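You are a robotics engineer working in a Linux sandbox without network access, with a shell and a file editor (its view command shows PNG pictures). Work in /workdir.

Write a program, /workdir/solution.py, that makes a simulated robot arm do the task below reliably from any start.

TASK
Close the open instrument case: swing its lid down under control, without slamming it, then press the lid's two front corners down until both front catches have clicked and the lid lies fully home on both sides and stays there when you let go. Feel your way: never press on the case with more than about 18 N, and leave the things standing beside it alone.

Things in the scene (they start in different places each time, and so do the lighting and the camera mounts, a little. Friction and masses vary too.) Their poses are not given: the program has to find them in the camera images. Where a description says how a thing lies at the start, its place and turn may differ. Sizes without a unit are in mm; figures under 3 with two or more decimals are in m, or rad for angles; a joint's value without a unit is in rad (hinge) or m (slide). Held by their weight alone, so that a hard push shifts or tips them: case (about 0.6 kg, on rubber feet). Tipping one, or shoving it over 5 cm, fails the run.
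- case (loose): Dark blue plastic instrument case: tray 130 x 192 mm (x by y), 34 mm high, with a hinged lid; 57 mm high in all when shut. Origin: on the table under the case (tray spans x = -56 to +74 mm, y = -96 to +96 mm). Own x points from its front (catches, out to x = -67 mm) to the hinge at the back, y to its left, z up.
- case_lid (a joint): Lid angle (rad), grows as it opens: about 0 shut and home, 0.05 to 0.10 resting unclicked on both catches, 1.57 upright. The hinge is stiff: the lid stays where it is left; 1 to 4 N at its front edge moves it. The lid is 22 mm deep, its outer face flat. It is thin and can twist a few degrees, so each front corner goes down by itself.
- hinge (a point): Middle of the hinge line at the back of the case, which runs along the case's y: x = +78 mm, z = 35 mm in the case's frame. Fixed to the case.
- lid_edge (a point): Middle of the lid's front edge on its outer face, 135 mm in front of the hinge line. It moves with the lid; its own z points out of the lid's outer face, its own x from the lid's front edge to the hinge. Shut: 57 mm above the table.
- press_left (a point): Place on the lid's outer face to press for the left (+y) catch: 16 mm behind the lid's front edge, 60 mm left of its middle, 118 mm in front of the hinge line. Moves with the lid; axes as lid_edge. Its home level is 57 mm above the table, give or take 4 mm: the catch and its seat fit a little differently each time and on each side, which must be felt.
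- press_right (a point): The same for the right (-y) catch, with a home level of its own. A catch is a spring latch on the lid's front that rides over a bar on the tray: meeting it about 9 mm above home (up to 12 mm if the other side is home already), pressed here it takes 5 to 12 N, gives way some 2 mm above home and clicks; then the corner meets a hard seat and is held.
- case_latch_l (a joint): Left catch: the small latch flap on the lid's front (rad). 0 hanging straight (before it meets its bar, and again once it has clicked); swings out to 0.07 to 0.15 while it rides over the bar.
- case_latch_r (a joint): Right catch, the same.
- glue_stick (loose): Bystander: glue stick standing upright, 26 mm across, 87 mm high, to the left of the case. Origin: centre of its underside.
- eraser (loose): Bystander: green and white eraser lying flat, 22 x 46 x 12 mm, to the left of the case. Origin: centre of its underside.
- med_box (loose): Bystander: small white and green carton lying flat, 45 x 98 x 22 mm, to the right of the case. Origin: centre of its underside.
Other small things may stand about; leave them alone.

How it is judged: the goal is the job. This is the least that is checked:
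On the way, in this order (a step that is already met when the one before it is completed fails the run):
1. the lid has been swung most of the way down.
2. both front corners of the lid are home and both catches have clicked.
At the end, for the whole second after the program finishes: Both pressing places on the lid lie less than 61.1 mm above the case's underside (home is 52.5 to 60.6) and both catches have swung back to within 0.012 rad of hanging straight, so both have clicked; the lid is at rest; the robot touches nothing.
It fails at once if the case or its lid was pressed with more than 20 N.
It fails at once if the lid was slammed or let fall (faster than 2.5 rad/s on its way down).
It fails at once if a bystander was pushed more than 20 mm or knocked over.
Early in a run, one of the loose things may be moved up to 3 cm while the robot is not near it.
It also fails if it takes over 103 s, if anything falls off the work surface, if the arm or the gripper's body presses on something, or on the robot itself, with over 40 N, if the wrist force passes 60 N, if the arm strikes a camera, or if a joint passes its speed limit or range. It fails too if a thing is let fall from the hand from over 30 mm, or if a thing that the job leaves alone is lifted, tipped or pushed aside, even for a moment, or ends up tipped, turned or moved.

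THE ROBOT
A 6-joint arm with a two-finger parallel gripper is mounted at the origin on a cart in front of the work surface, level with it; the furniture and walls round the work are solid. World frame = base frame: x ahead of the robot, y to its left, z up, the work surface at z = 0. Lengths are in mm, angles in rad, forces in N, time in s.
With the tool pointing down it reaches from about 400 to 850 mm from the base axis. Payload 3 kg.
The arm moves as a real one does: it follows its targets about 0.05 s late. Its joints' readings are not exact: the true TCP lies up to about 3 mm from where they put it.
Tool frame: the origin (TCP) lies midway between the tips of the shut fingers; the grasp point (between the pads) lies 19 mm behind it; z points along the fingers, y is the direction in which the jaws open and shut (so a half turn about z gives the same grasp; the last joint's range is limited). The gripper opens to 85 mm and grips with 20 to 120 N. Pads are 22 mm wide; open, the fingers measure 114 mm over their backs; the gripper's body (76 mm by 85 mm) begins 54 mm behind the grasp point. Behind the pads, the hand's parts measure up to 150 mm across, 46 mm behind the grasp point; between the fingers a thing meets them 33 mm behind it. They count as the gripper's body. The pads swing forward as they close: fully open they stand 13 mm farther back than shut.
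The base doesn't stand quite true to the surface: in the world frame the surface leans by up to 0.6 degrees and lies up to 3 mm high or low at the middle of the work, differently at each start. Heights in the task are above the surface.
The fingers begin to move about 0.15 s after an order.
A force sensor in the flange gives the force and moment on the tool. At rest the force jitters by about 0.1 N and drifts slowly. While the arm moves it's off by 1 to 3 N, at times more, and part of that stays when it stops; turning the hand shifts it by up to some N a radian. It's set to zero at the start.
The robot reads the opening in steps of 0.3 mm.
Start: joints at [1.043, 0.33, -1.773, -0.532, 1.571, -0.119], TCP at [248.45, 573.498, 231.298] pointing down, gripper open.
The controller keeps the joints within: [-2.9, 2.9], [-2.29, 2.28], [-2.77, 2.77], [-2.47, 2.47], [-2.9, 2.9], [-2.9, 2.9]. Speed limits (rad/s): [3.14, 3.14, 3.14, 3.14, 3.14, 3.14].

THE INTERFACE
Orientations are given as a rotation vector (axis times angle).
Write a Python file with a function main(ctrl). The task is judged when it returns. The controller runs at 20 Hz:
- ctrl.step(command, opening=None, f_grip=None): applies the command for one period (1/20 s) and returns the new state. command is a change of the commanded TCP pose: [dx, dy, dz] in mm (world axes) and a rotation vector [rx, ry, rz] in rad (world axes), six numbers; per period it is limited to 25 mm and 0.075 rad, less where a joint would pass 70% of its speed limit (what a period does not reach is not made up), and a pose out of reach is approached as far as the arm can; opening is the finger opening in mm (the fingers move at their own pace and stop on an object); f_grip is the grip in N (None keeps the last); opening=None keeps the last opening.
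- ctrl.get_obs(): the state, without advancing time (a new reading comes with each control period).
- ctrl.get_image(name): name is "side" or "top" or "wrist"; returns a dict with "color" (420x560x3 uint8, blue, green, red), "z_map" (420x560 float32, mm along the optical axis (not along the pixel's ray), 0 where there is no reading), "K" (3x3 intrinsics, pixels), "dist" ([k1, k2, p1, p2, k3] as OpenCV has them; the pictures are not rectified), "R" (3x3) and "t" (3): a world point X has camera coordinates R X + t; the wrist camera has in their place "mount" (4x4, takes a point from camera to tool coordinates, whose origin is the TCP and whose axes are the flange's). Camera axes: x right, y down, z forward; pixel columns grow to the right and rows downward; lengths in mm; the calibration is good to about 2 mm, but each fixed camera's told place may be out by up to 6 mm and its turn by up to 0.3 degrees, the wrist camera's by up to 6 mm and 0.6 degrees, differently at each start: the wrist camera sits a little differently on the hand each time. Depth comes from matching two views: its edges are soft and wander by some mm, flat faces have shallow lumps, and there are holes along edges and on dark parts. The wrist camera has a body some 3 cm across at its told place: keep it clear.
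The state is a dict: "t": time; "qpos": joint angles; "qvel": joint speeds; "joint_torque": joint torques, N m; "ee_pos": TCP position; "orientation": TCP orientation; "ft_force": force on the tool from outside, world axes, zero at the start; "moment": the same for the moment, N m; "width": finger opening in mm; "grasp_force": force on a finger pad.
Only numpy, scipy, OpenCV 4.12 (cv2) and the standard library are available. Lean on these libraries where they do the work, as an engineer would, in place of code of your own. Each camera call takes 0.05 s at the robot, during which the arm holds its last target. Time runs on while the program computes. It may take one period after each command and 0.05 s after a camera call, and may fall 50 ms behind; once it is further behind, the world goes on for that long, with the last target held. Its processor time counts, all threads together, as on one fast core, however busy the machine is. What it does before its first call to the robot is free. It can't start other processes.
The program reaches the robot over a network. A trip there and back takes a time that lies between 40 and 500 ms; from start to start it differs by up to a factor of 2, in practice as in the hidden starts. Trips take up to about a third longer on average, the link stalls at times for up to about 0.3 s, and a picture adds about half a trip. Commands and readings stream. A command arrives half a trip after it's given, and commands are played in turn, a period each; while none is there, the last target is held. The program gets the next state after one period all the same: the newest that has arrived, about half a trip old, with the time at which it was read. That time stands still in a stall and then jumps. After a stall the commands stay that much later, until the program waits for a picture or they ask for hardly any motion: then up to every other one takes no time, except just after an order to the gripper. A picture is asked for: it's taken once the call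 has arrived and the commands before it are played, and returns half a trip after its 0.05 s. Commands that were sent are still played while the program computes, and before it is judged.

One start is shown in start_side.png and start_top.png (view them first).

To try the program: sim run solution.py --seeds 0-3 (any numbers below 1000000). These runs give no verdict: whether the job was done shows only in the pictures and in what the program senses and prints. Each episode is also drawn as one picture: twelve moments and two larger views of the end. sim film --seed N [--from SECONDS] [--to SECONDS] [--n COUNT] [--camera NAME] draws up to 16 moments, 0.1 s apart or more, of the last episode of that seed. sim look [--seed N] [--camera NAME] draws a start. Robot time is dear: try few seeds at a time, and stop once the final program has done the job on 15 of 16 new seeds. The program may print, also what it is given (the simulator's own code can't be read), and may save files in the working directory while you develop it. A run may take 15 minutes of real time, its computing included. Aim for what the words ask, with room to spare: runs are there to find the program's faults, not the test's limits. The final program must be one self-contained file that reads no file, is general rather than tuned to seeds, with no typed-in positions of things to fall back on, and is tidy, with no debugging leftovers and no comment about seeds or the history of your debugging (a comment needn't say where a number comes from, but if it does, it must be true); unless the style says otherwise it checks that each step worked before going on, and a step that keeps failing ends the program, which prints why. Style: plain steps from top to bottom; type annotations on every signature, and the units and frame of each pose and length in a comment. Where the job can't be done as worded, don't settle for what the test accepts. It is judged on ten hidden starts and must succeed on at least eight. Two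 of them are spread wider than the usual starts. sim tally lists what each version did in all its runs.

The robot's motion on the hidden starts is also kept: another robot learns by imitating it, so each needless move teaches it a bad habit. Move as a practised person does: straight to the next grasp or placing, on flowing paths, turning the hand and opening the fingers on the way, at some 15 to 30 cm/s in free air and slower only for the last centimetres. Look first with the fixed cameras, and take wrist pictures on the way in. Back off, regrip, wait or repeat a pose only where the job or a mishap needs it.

View /workdir/start_side.png

View /workdir/start_top.png

```bash
cd /workdir; ls -la; sim --help; sim run --help; python3 -c "import sys; print(sys.version)"; nproc; python3 -c "import matplotlib"
```

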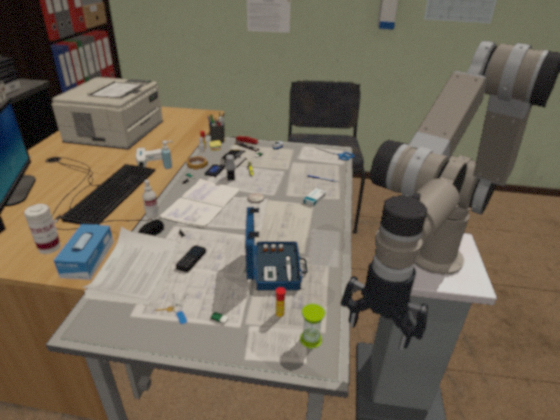

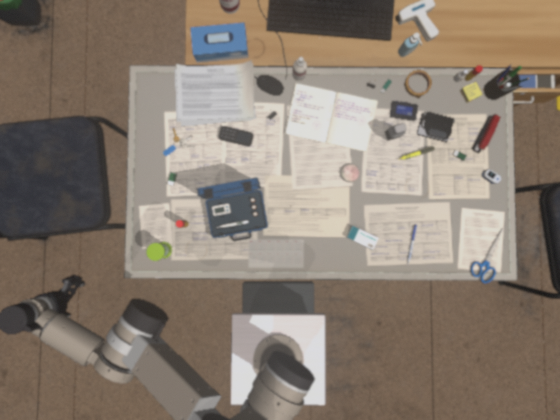

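```text
total 640
drwxr-xr-x  3 agent agent   4096 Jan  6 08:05 .
drwxr-xr-x 23 root  root    4096 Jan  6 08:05 ..
drwxr-xr-x  2 agent agent   4096 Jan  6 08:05 pics
-rw-r--r--  1 agent agent 359485 Jan  1  1970 start_side.png
-rw-r--r--  1 agent agent 282575 Jan  1  1970 start_top.png
usage: sim [-h] {run,look,film,tally} ...

positional arguments:
  {run,look,film,tally}

options:
  -h, --help            show this help message and exit
usage: sim run [-h] [--seeds SEEDS] [--film] program

positional arguments:
  program

options:
  -h, --help     show this help message and exit
  --seeds SEEDS
  --film
3.13.15 (main, Aug  5 2026, 12:25:43) [GCC 15.3.0]
4
Traceback (most recent call last):
  File "<string>", line 1, in <module>
    import matplotlib
ModuleNotFoundError: No module named 'matplotlib'
```

```bash
cd /workdir; sim look --help; sim film --help; mkdir -p data; cat > cap.py <<'E'
import pickle, time, os
def main(ctrl):
    o=ctrl.get_obs(); print(o)
    d={n:ctrl.get_image(n) for n in ("top","side","wrist")}
    d['obs']=o
    print(ctrl.get_obs()['t'])
    n=len(os.listdir('data'))
    pickle.dump(d,open(f'data/c_{time.time():.3f}.pkl','wb'))
    for k in ("top","side","wrist"):
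        print(k,{a:b for a,b in d[k].items() if a not in('color','z_map')})
E
time sim run cap.py --seeds 0-1; ls data pics
```

```text
usage: sim look [-h] [--seed SEED] [--camera CAMERA]

options:
  -h, --help       show this help message and exit
  --seed SEED
  --camera CAMERA
usage: sim film [-h] [--seed SEED] [--from START] [--to STOP] [--n N]
                [--camera CAMERA]

options:
  -h, --help       show this help message and exit
  --seed SEED
  --from START
  --to STOP
  --n N
  --camera CAMERA
seed 0: ran (2.57 s)
  peaks (forces smoothed over 0.04 s; joint_speed as a share of its limit): {'wrist_N': 0.02, 'joint_speed': 0.0}
  printed:
    {'t': 0.0, 'qpos': array([ 1.04303109,  0.33038458, -1.77327669, -0.53167111,  1.57080035,
           -0.11900482]), 'qvel': array([ 1.47203290e-03, -8.73524655e-04, -3.47031306e-03, -1.14574120e-03,
           -2.54276252e-03,  7.88199682e-06]), 'joint_torque': array([-7.30356916e-02, -3.76551015e+01,  2.29269762e+01, -5.63812958e+00,
           -3.38601104e-03,  2.96558202e-03]), 'ee_pos': array([248.30997969, 573.29680692, 230.73105384]), 'orientation': array([ 2.62562878e+00,  1.72405173e+00, -1.68119502e-03]), 'ft_force': array([0., 0., 0.]), 'moment': array([-3.86736481e-05, -5.44150584e-04,  3.29162347e-04]), 'grasp_force': 0.0, 'width': 85.488}
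    1.1333
    top {'K': array([[416.43260455,   0.        , 280.81435639],
           [  0.        , 416.43260455, 201.48434408],
           [  0.        ,   0.        ,   1.        ]]), 'dist': array([0.02281272, 0.        , 0.        , 0.        , 0.        ]), 'R': array([[ 0.00268948, -0.99998808, -0.00407594],
           [-0.99856263, -0.00246742, -0.05354044],
           [ 0.05352975,  0.00421408, -0.99855736]]), 't': array([  12.99857985,  532.91511391, 1413.95877141])}
    side {'K': array([[415.12223006,   0.        , 276.7134724 ],
           [  0.        , 415.12223006, 210.5117593 ],
           [  0.        ,   0.        ,   1.        ]]), 'dist': array([-0.03603254,  0.        ,  0.        ,  0.        ,  0.        ]), 'R': array([[-0.98974716, -0.14231135, -0.01216675],
           [-0.06386919,  0.51716644, -0.85349844],
           [ 0.12775475, -0.84397058, -0.52095333]]), 't': array([ 501.79391089,  148.35806646, 1319.67437732])}
    wrist {'K': array([[302.44238315,   0.        , 281.21823417],
           [  0.        , 302.44238315, 209.1107561 ],
           [  0.        ,   0.        ,   1.        ]]), 'dist': array([-0.04939822,  0.        ,  0.        ,  0.        ,  0.        ]), 'mount': array([[ 1.61318096e-03, -9.50997138e-01, -3.09195474e-01,
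             8.00590309e+01],
           [ 9.99998682e-01,  1.47790532e-03,  6.71727502e-04,
             5.35861387e+00],
           [-1.81849298e-04, -3.09196150e-01,  9.50998269e-01,
            -1.44483370e+02],
           [ 0.00000000e+00,  0.00000000e+00,  0.00000000e+00,
             1.00000000e+00]])}
seed 1: ran (3.18 s)
  peaks (forces smoothed over 0.04 s; joint_speed as a share of its limit): {'wrist_N': 0.02, 'joint_speed': 0.0}
  printed:
    {'t': 0.0, 'qpos': array([ 1.04313911,  0.33038564, -1.77328147, -0.53167305,  1.57080167,
           -0.11899882]), 'qvel': array([-5.37219282e-04,  6.69955840e-04, -2.77315788e-03,  2.67010896e-06,
            3.05779170e-03,  2.64705481e-03]), 'joint_torque': array([-3.08169376e-01, -4.92406246e+01,  2.81142286e+01, -5.64600696e+00,
            1.01763553e-03,  6.86369903e-03]), 'ee_pos': array([248.24705834, 573.32251825, 230.72844242]), 'orientation': array([ 2.62554031e+00,  1.72418533e+00, -1.68755673e-03]), 'ft_force': array([0., 0., 0.]), 'moment': array([0.00630701, 0.00420443, 0.00237655]), 'grasp_force': 0.0, 'width': 85.488}
    1.6917
    top {'K': array([[416.43260455,   0.        , 280.81435639],
           [  0.        , 416.43260455, 201.48434408],
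           [  0.        ,   0.        ,   1.        ]]), 'dist': array([0.02281272, 0.        , 0.        , 0.        , 0.        ]), 'R': array([[-0.01925981, -0.99979206,  0.00670007],
           [-0.99959707,  0.01911543, -0.02098313],
           [ 0.02085069, -0.00710151, -0.99975738]]), 't': array([   5.87059956,  497.58977151, 1423.51885223])}
    side {'K': array([[415.12223006,   0.        , 276.7134724 ],
           [  0.        , 415.12223006, 210.5117593 ],
           [  0.        ,   0.        ,   1.        ]]), 'dist': array([-0.03603254,  0.        ,  0.        ,  0.        ,  0.        ]), 'R': array([[-0.99204953, -0.12583656,  0.00169807],
           [-0.06827678,  0.52683661, -0.84721984],
           [ 0.10571663, -0.84059999, -0.53123973]]), 't': array([ 498.33389867,  142.96800062, 1345.54027584])}
    wrist {'K': array([[302.44238315,   0.        , 281.21823417],
           [  0.        , 302.44238315, 209.1107561 ],
           [  0.        ,   0.        ,   1.        ]]), 'dist': array([-0.04939822,  0.        ,  0.        ,  0.        ,  0.        ]), 'mount': array([[ 1.61318096e-03, -9.50997138e-01, -3.09195474e-01,
             8.00579596e+01],
           [ 9.99998682e-01,  1.47790532e-03,  6.71727502e-04,
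             5.37027288e+00],
           [-1.81849298e-04, -3.09196150e-01,  9.50998269e-01,
            -1.44485483e+02],
           [ 0.00000000e+00,  0.00000000e+00,  0.00000000e+00,
             1.00000000e+00]])}
2 run
data:
c_1799222745.481.pkl
c_1799222746.413.pkl

pics:

real	0m20.919s
user	0m0.034s
sys	0m0.005s
```

```bash
cd /workdir; sed -i '/print/d' cap.py; sed -i 's/    d={/    o=ctrl.get_obs()\n    d={/' cap.py; cat cap.py; sim run cap.py --seeds 2-11 | grep seed; ls . data pics
cat > v.py <<'E'
import pickle,glob,cv2,numpy as np
fs=sorted(glob.glob('data/c_*.pkl'))
D=[pickle.load(open(f,'rb')) for f in fs]
for cam,sl in (('top',np.s_[100:320,110:450]),('side',np.s_[140:360,100:440])):
    ims=[cv2.resize(d[cam]['color'][sl],None,fx=1.5,fy=1.5) for d in D]
    cv2.imwrite(f'pics/all_{cam}.png',np.vstack([np.hstack(ims[i:i+3]) for i in range(0,12,3)]))
E
python3 v.py
```

View /workdir/pics/all_top.png

View /workdir/pics/all_side.png

```text
import pickle, time, os
def main(ctrl):
    o=ctrl.get_obs()
    d={n:ctrl.get_image(n) for n in ("top","side","wrist")}
    d['obs']=o
    n=len(os.listdir('data'))
    pickle.dump(d,open(f'data/c_{time.time():.3f}.pkl','wb'))
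    for k in ("top","side","wrist"):
seed 2: stopped at 0.00 s: the program stopped with an error, or used up its computing time (0.0 s)
seed 3: stopped at 0.00 s: the program stopped with an error, or used up its computing time (0.0 s)
seed 4: stopped at 0.00 s: the program stopped with an error, or used up its computing time (0.0 s)
seed 5: stopped at 0.00 s: the program stopped with an error, or used up its computing time (0.0 s)
seed 6: stopped at 0.00 s: the program stopped with an error, or used up its computing time (0.0 s)
seed 7: stopped at 0.00 s: the program stopped with an error, or used up its computing time (0.0 s)
seed 8: stopped at 0.00 s: the program stopped with an error, or used up its computing time (0.0 s)
seed 9: stopped at 0.00 s: the program stopped with an error, or used up its computing time (0.0 s)
seed 10: stopped at 0.00 s: the program stopped with an error, or used up its computing time (0.0 s)
seed 11: stopped at 0.00 s: the program stopped with an error, or used up its computing time (0.0 s)
.:
cap.py
data
pics
start_side.png
start_top.png

data:
c_1799222745.481.pkl
c_1799222746.413.pkl

pics:
Traceback (most recent call last):
  File "/workdir/v.py", line 6, in <module>
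    cv2.imwrite(f'pics/all_{cam}.png',np.vstack([np.hstack(ims[i:i+3]) for i in range(0,12,3)]))
                                                 ~~~~~~~~~^^^^^^^^^^^^
ValueError: need at least one array to concatenate
```

```text
The path /workdir/pics/all_top.png does not exist. Please provide a valid path.
```

```text
The path /workdir/pics/all_side.png does not exist. Please provide a valid path.
```

```bash
cd /workdir; sed -i '$d' cap.py; python3 -m py_compile cap.py && sim run cap.py --seeds 2-11 | grep seed; python3 v.py
```

View /workdir/pics/all_top.png

View /workdir/pics/all_side.png

```text
seed 2: ran (2.76 s)
seed 3: ran (2.86 s)
seed 4: ran (2.7 s)
seed 5: ran (2.99 s)
seed 6: ran (2.48 s)
seed 7: ran (2.36 s)
seed 8: ran (3.19 s)
seed 9: ran (2.83 s)
seed 10: ran (2.81 s)
seed 11: ran (2.72 s)
```

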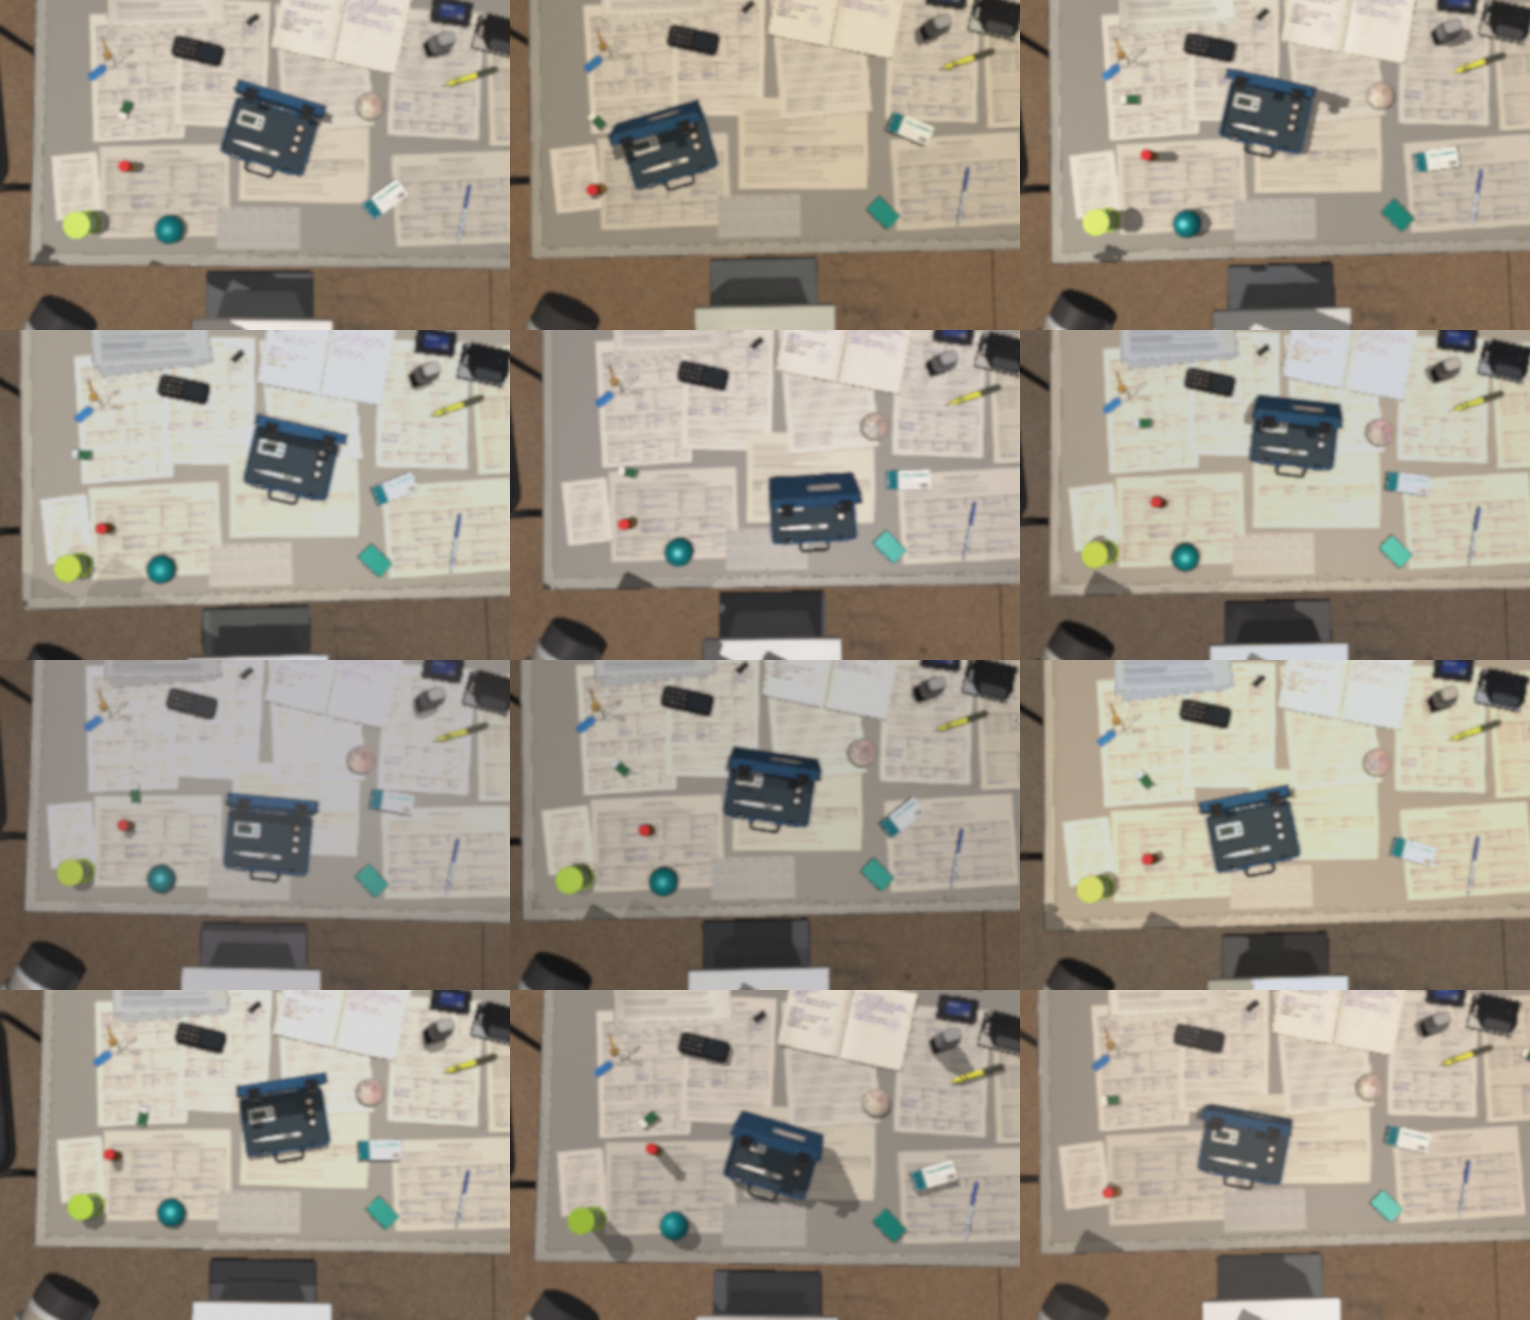

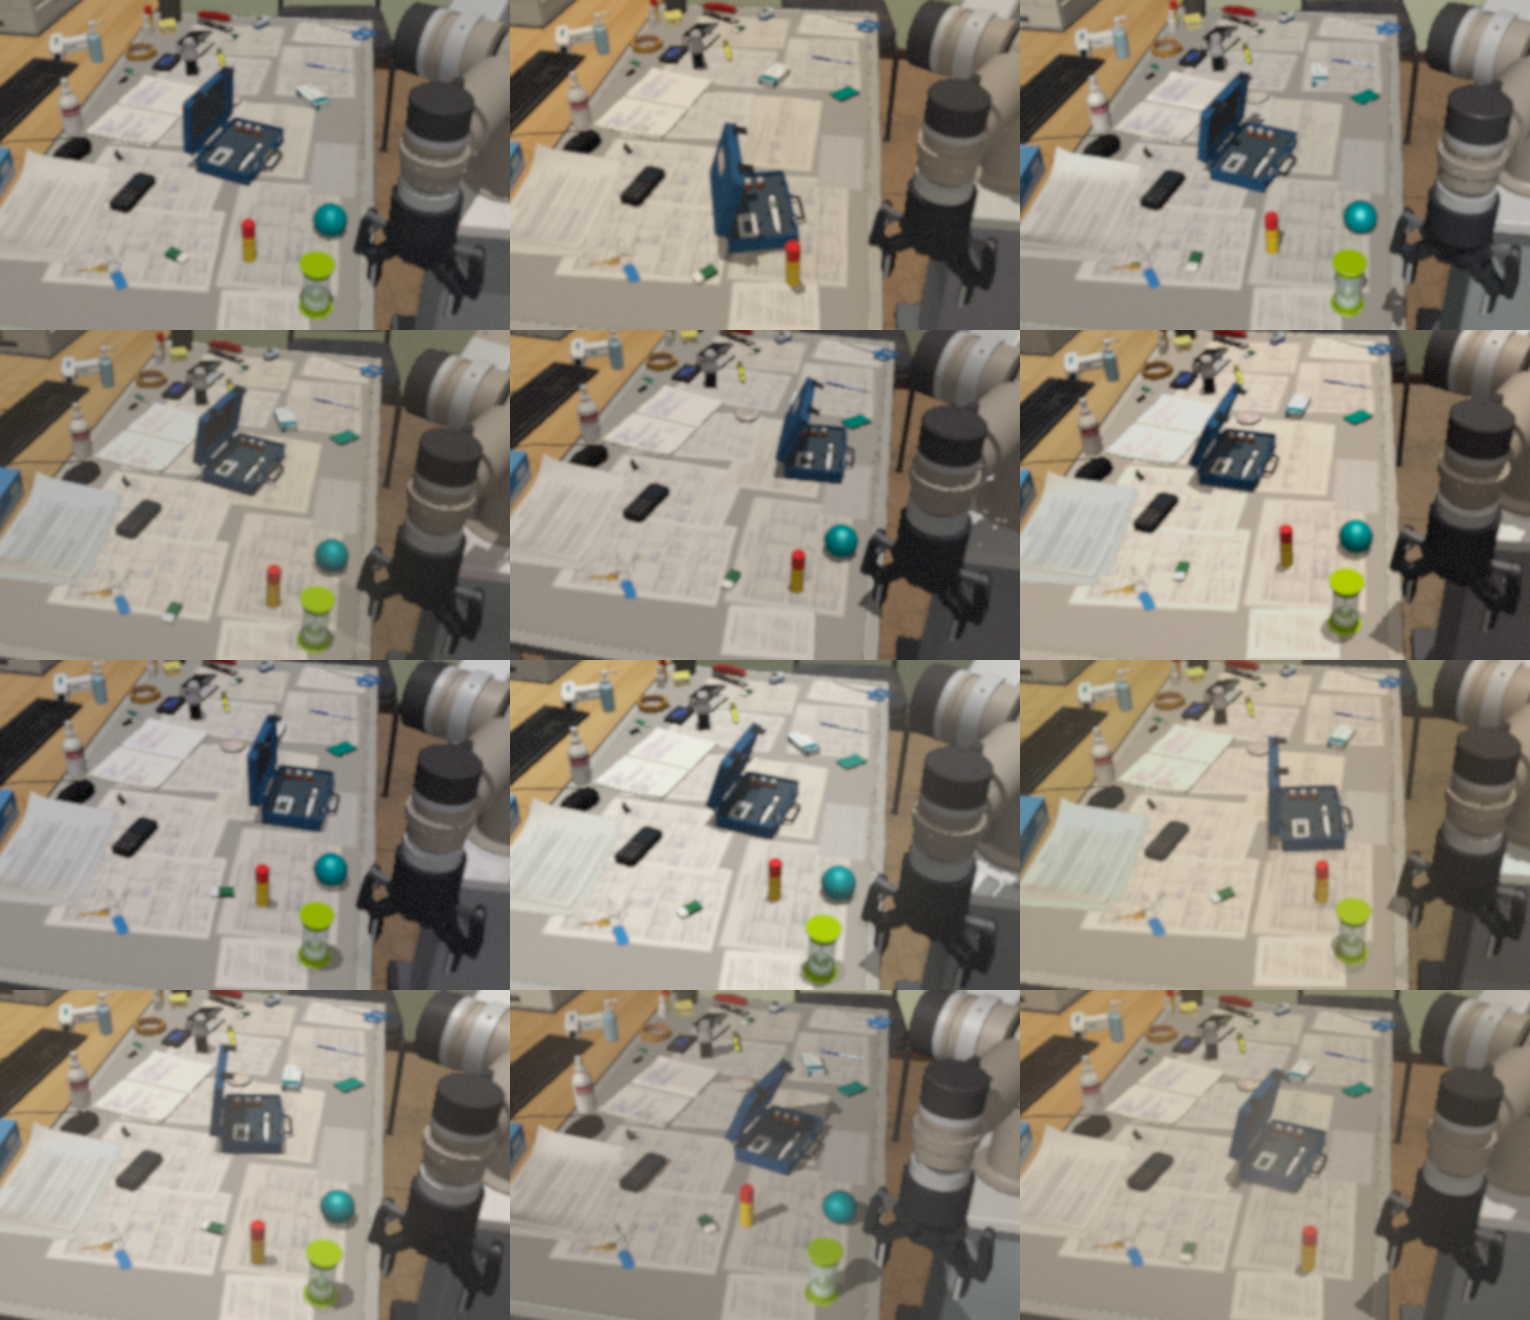

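```bash
cd /workdir; cat > u.py <<'E'
import pickle,glob,cv2,numpy as np
from scipy.spatial.transform import Rotation as Rot
fs=sorted(glob.glob('data/c_*.pkl'))
D=[pickle.load(open(f,'rb')) for f in fs]
def cloud(im,R=None,t=None):
    if R is None: R,t=im['R'],im['t']
    v,u=np.mgrid[:420,:560]
    xy=cv2.undistortPoints(np.stack([u,v],-1).reshape(-1,1,2).astype(np.float32),im['K'],im['dist']).reshape(420,560,2)
    z=im['z_map']
    P=np.dstack([xy*z[...,None],z])
    return (P-t)@R, z>0
E
cat > v2.py <<'E'
from u import *
rows=[]
for i in (0,1,4,8):
    r=[]
    for cam in ('top','side'):
        im=D[i][cam];P,ok=cloud(im)
        h=cv2.applyColorMap(np.clip((P[...,2]+20)*255/220,0,255).astype(np.uint8),cv2.COLORMAP_TURBO);h[~ok]=0
        hsv=cv2.cvtColor(im['color'],cv2.COLOR_BGR2HSV)
        m=ok&(P[...,2]>20)&(P[...,0]>350)&(P[...,0]<750)&(abs(P[...,1])<300)&(hsv[...,0]>95)&(hsv[...,0]<120)&(hsv[...,1]>60)
        v,u=np.nonzero(m);cv,cu=int(np.median(v)),int(np.median(u))
        s=np.s_[cv-64:cv+64,cu-64:cu+64]
        r+=[cv2.resize(a[s],None,fx=3,fy=3,interpolation=cv2.INTER_NEAREST) for a in (im['color'],h)]
        print(i,cam,np.median(P[m],0),np.percentile(hsv[m],[5,50,95],axis=0).T.tolist())
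    rows.append(np.hstack(r))
cv2.imwrite('pics/d.png',np.vstack(rows))
cv2.imwrite('pics/w.png',D[0]['wrist']['color'])
E
python3 v2.py
```

View /workdir/pics/d.png

View /workdir/pics/w.png

```text
0 top [625.7250111  -32.58361136  77.83288508] [[103.0, 104.0, 106.0], [63.0, 97.0, 145.0], [67.0, 92.0, 120.0]]
0 side [625.03692857  -5.97923826  39.33021382] [[102.0, 104.0, 108.0], [65.0, 125.0, 170.0], [50.0, 73.0, 109.0]]
1 top [555.04105722 212.48038471 153.87852754] [[101.0, 103.0, 104.0], [66.7, 126.0, 139.0], [65.0, 80.0, 97.0]]
1 side [550.47624302 247.46353958 101.59951744] [[101.0, 103.0, 106.0], [68.0, 140.0, 163.0], [57.900000000000006, 84.0, 111.0]]
4 top [474.92982668 -98.50088443 126.79588406] [[103.0, 105.0, 107.0], [61.6, 129.0, 143.0], [71.0, 79.0, 105.0]]
4 side [468.26773576 -29.7285042   66.07676566] [[101.0, 104.0, 108.0], [63.0, 136.0, 171.0], [47.900000000000006, 74.0, 107.0]]
8 top [542.08612768  46.76843169 161.62673557] [[101.0, 103.0, 104.89999999999998], [63.0, 115.0, 142.0], [69.1, 106.0, 126.0]]
8 side [542.98704183  83.22882856 175.68022495] [[103.0, 105.0, 106.0], [64.0, 75.0, 86.0], [104.6, 122.0, 127.0]]
```

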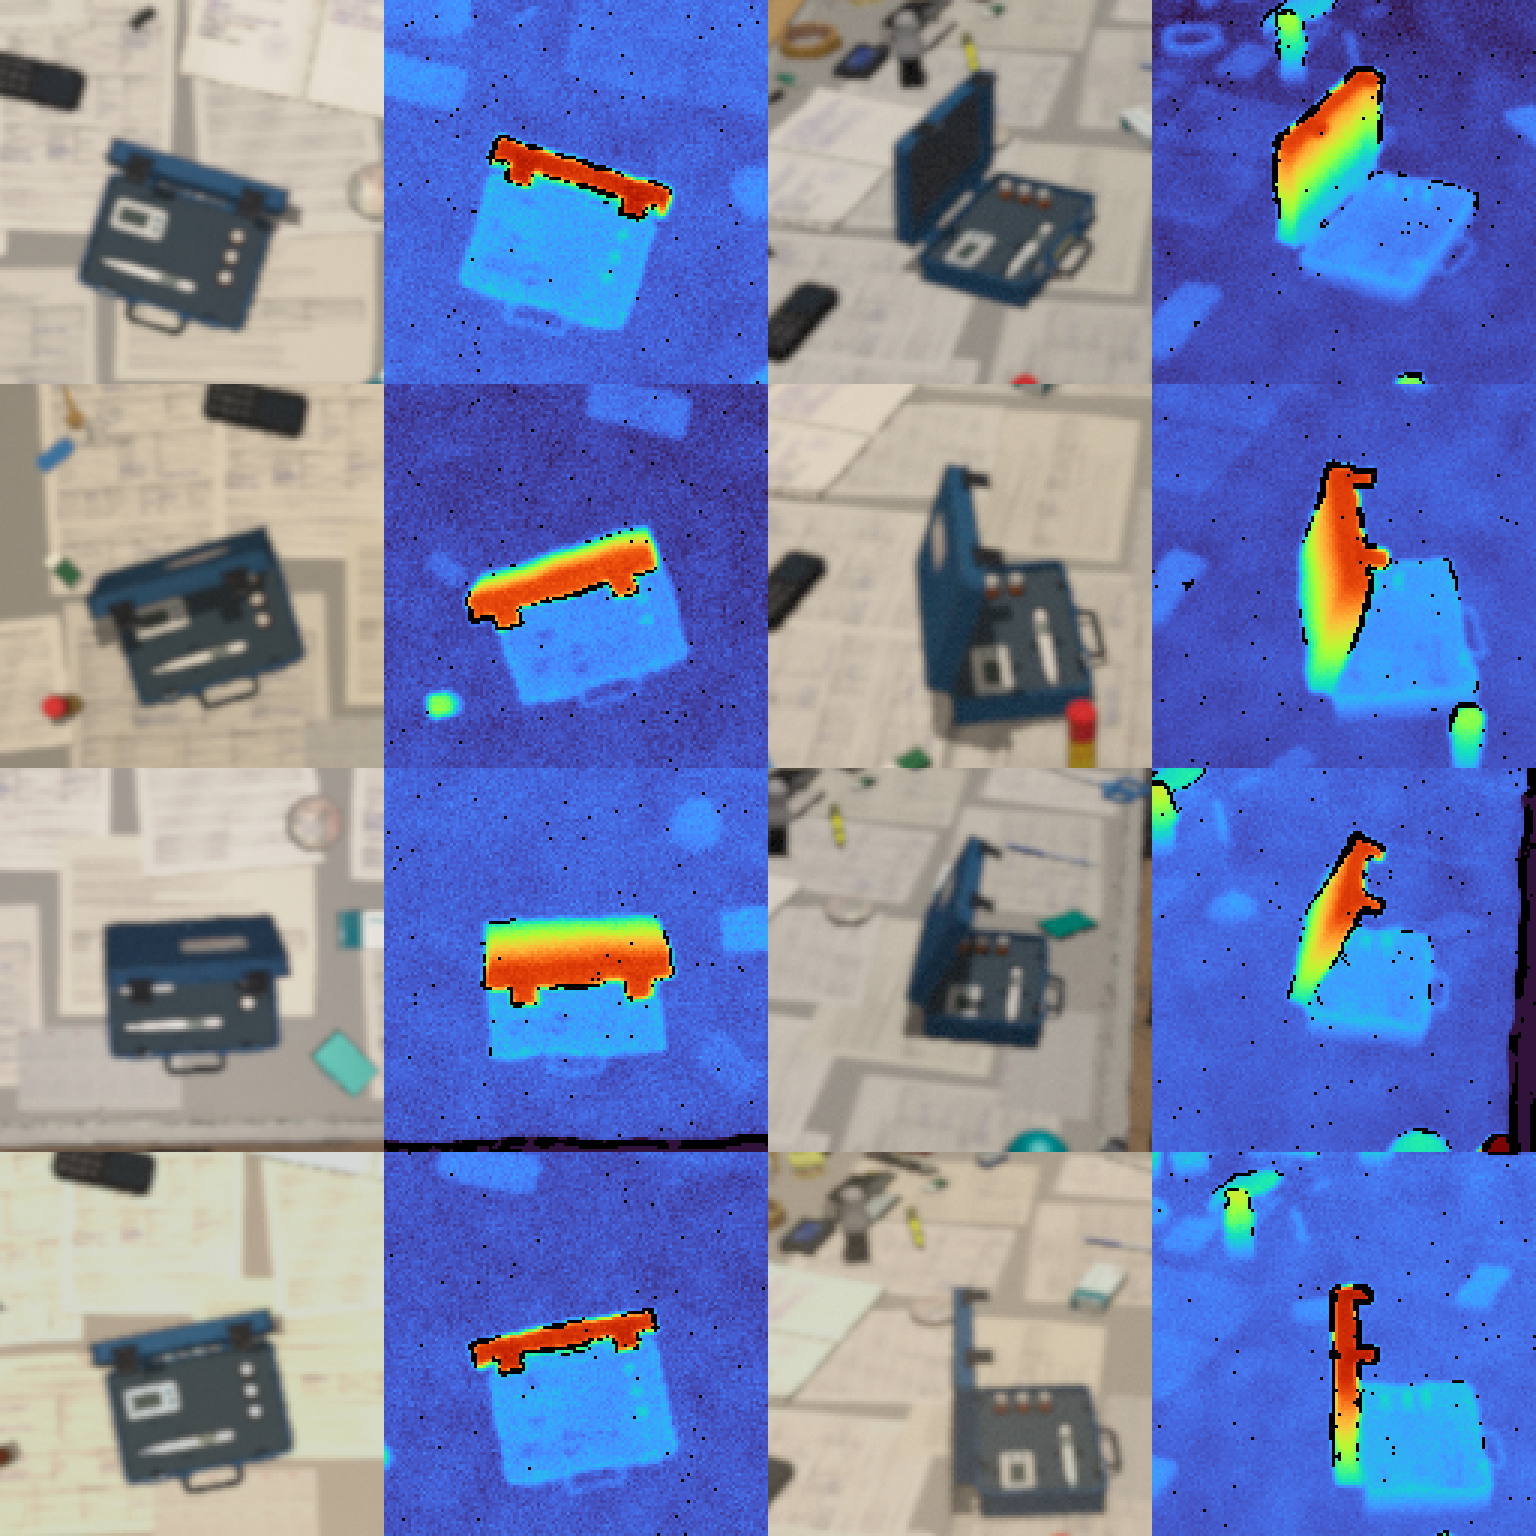

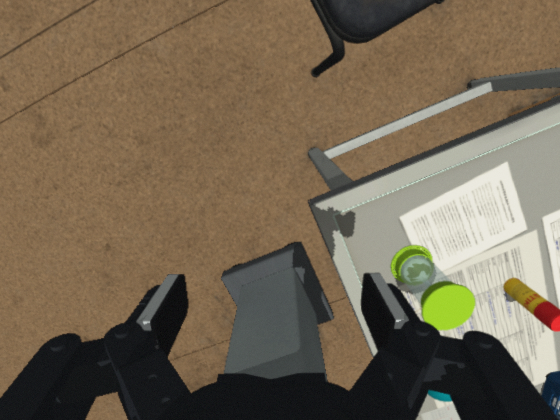

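```bash
cd /workdir; cat > per.py <<'E'
from __future__ import annotations
from typing import Any, NamedTuple
import cv2, numpy as np
from scipy import ndimage
from scipy.optimize import least_squares
from scipy.spatial.transform import Rotation

HINGE = np.array([78.0, 0.0, 35.0])
LID_LENGTH=135.0; LID_DEPTH=22.0
class Case(NamedTuple):
    x: float; y: float; yaw: float; lid: float

def world_points(image, rot, pos, stride):
    v, u = np.mgrid[0:420:stride, 0:560:stride]
    depth = image["z_map"][v, u]
    v, u, depth = v[depth > 0], u[depth > 0], depth[depth > 0]
    pix = np.stack([u, v], -1).astype(np.float32)[:, None]
    rays = cv2.undistortPoints(pix, image["K"], image["dist"])[:, 0]
    pts = np.column_stack([rays * depth[:, None], depth]) @ rot.T + pos
    return pts, image["color"][v, u]

def case_points(pts, col):
    r=np.hypot(pts[:,0],pts[:,1])
    keep=(pts[:,0]>250)&(r<900)&(pts[:,2]>-25)&(pts[:,2]<200)
    pts,col=pts[keep],col[keep].astype(int)
    table=np.median(pts[pts[:,2]<20,2])
    up=pts[:,2]>table+18
    P,c=pts[up],col[up]
    cell=((P[:,:2]-P[:,:2].min(0))/8).astype(int)
    grid=np.zeros(cell.max(0)+1,bool); grid[tuple(cell.T)]=True
    lab,n=ndimage.label(ndimage.binary_dilation(grid),np.ones((3,3)))
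    lab=lab[tuple(cell.T)]
    blue=(c[:,0]>c[:,2]+10)&(c[:,0]>c[:,1]+3)&(c[:,0]<170)
    votes=np.bincount(lab,blue)
    P=P[lab==votes.argmax()]
    near=(np.linalg.norm(pts[:,:2]-P[:,:2].mean(0),axis=1)<220)&~up
    table=np.median(pts[near,2])
    return P-[0,0,table], table, np.sort(votes)[::-1][:2]

def box(p,lo,hi):
    q=np.maximum(np.subtract(lo,p),p-hi)
    return np.linalg.norm(np.maximum(q,0),axis=1)+np.minimum(q.max(1),0)
def dist(c,P):
    p=(P-[c[0],c[1],0])@Rotation.from_euler('z',c[2]).as_matrix()
    l=(p-HINGE)@Rotation.from_euler('y',c[3]).as_matrix()
    l[:,1]=abs(l[:,1])
    return np.minimum.reduce([box(p,(-56,-96,0),(74,96,34)),box(l,(-135,-96,0),(-4,96,22)),box(l,(-143,48,-18),(-135,72,15))])
def guess(P):
    hi=P[P[:,2]>0.75*np.percentile(P[:,2],98)][:,:2]; lo=P[P[:,2]<45][:,:2]
    back=np.linalg.eigh(np.cov(hi.T))[1][:,0]
    back*=np.sign(back@(hi.mean(0)-lo.mean(0)))
    left=np.array([-back[1],back[0]])
    x=np.percentile(lo@back,5)+56; y=np.percentile(P[:,:2]@left,[2,98]).mean()
    o=x*back+y*left
    tip=np.median(hi@back)-x-78
    return Case(*o,np.arctan2(back[1],back[0]),np.arccos(np.clip((11-tip)/135,-1,1)))
def fit(P,c,n=800):
    P=P[np.random.default_rng(0).permutation(len(P))[:n]]
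    r=least_squares(dist,c,args=(P,),loss='soft_l1',f_scale=2.0,x_scale=[1,1,.01,.01],ftol=1e-4,max_nfev=25)
    return Case(*r.x),np.mean(abs(r.fun)<6)
E
cat > t1.py <<'E'
from per import *
from u import D
import time
np.set_printoptions(precision=2,suppress=True,linewidth=200)
rows=[]
for i,d in enumerate(D):
    t=time.process_time()
    S=[case_points(*world_points(d[k],d[k]['R'].T,-d[k]['R'].T@d[k]['t'],2)) for k in('top','side')]
    t1=time.process_time()
    g=guess(S[0][0]);a,qa=fit(S[0][0],g);b,qb=fit(S[1][0],a)
    print(i,np.array(g),np.array(a),np.array(b)-a,round(qa,2),round(qb,2),[round(s[1],1) for s in S],[s[2] for s in S],round(t1-t,3),round(time.process_time()-t1,3))
    im=np.zeros((500,500,3),np.uint8)
    for (P,_,_),c,col in zip(S,(a,b),((0,255,0),(0,128,255))):
        p=(P-[c[0],c[1],0])@Rotation.from_euler('z',c[2]).as_matrix()
        for q in p: cv2.circle(im,(int(200+2*q[0]),int(450-2*q[2])),1,col,-1)
    cv2.rectangle(im,(200-112,450),(200+148,450-68),(255,255,255))
    L=np.array([[-135,0,0],[-135,0,22],[-4,0,22],[-4,0,0]])@Rotation.from_euler('y',a[3]).as_matrix().T+HINGE
    cv2.polylines(im,[np.c_[200+2*L[:,0],450-2*L[:,2]].astype(np.int32)],True,(255,255,255))
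    rows.append(im[50:,50:])
cv2.imwrite('pics/f.png',np.vstack([np.hstack(rows[i:i+4]) for i in (0,4,8)]))
E
OMP_NUM_THREADS=1 python3 t1.py
```

View /workdir/pics/f.png

```text
0 [564.45  -8.89  -0.29   1.47] [566.35  -5.91  -0.29   1.47] [ 1.39 -6.74  0.02  0.03] 0.42 0.58 [np.float64(5.9), np.float64(-2.6)] [array([470.,   4.]), array([398.,  27.])] 0.038 0.04
1 [502.24 214.61   0.27   1.28] [504.47 217.86   0.28   1.22] [-4.54  9.57 -0.03  0.01] 0.54 0.46 [np.float64(-2.9), np.float64(0.2)] [array([248.,   0.]), array([468.,   0.])] 0.068 0.026
2 [593.87  29.06  -0.24   1.37] [594.69  32.46  -0.23   1.34] [-4.86  0.7  -0.02 -0.02] 0.4 0.57 [np.float64(2.0), np.float64(-3.4)] [array([388.,   3.]), array([437.,  33.])] 0.039 0.068
3 [572.94 -84.48  -0.28   1.37] [572.45 -85.86  -0.28   1.35] [ 2.76 -1.66  0.01 -0.01] 0.4 0.58 [np.float64(-3.9), np.float64(-2.7)] [array([458.,  14.]), array([167.,   1.])] 0.051 0.046
4 [ 432.94 -101.2     0.06    1.18] [ 436.77 -102.48    0.05    1.09] [-0.95  3.94 -0.01  0.  ] 0.67 0.57 [np.float64(5.1), np.float64(4.2)] [array([476.,  34.]), array([316.,  17.])] 0.051 0.051
5 [618.09 -40.86  -0.13   1.15] [621.83 -41.61  -0.13   1.06] [ 1.2  -6.7   0.    0.08] 0.57 0.51 [np.float64(1.9), np.float64(-1.8)] [array([403.,   4.]), array([286.,   0.])] 0.048 0.049
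6 [440.53 -34.18  -0.07   1.54] [441.01 -34.65  -0.08   1.53] [3.85 6.69 0.01 0.05] 0.41 0.54 [np.float64(6.5), np.float64(5.2)] [array([401.,  29.]), array([437.,  76.])] 0.032 0.037
7 [547.14 -29.53  -0.17   1.23] [548.76 -30.62  -0.15   1.19] [ 4.38 -0.1  -0.01  0.02] 0.54 0.52 [np.float64(4.2), np.float64(3.2)] [array([452.,  11.]), array([333.,  13.])] 0.04 0.045
8 [467.42  46.4    0.16   1.5 ] [467.44  46.     0.17   1.53] [-1.08 -6.18 -0.   -0.04] 0.46 0.53 [np.float64(1.9), np.float64(6.8)] [array([188.,   0.]), array([104.,   0.])] 0.035 0.036
9 [569.18 -44.65   0.16   1.41] [569.22 -47.34   0.16   1.41] [-13.1    3.23  -0.     0.11] 0.45 0.52 [np.float64(-0.4), np.float64(-10.9)] [array([364.,  11.]), array([115.,   2.])] 0.033 0.064
10 [489.6   -4.22  -0.27   1.2 ] [490.7   -5.98  -0.27   1.13] [12.21  1.71 -0.04 -0.  ] 0.6 0.51 [np.float64(-1.9), np.float64(-0.4)] [array([402.,  10.]), array([204.,   3.])] 0.034 0.034
11 [492.22  57.27  -0.21   1.37] [492.64  55.92  -0.22   1.33] [-5.63  6.95 -0.02 -0.01] 0.49 0.52 [np.float64(4.9), np.float64(0.6)] [array([156.,   1.]), array([35.,  0.])] 0.034 0.047
```

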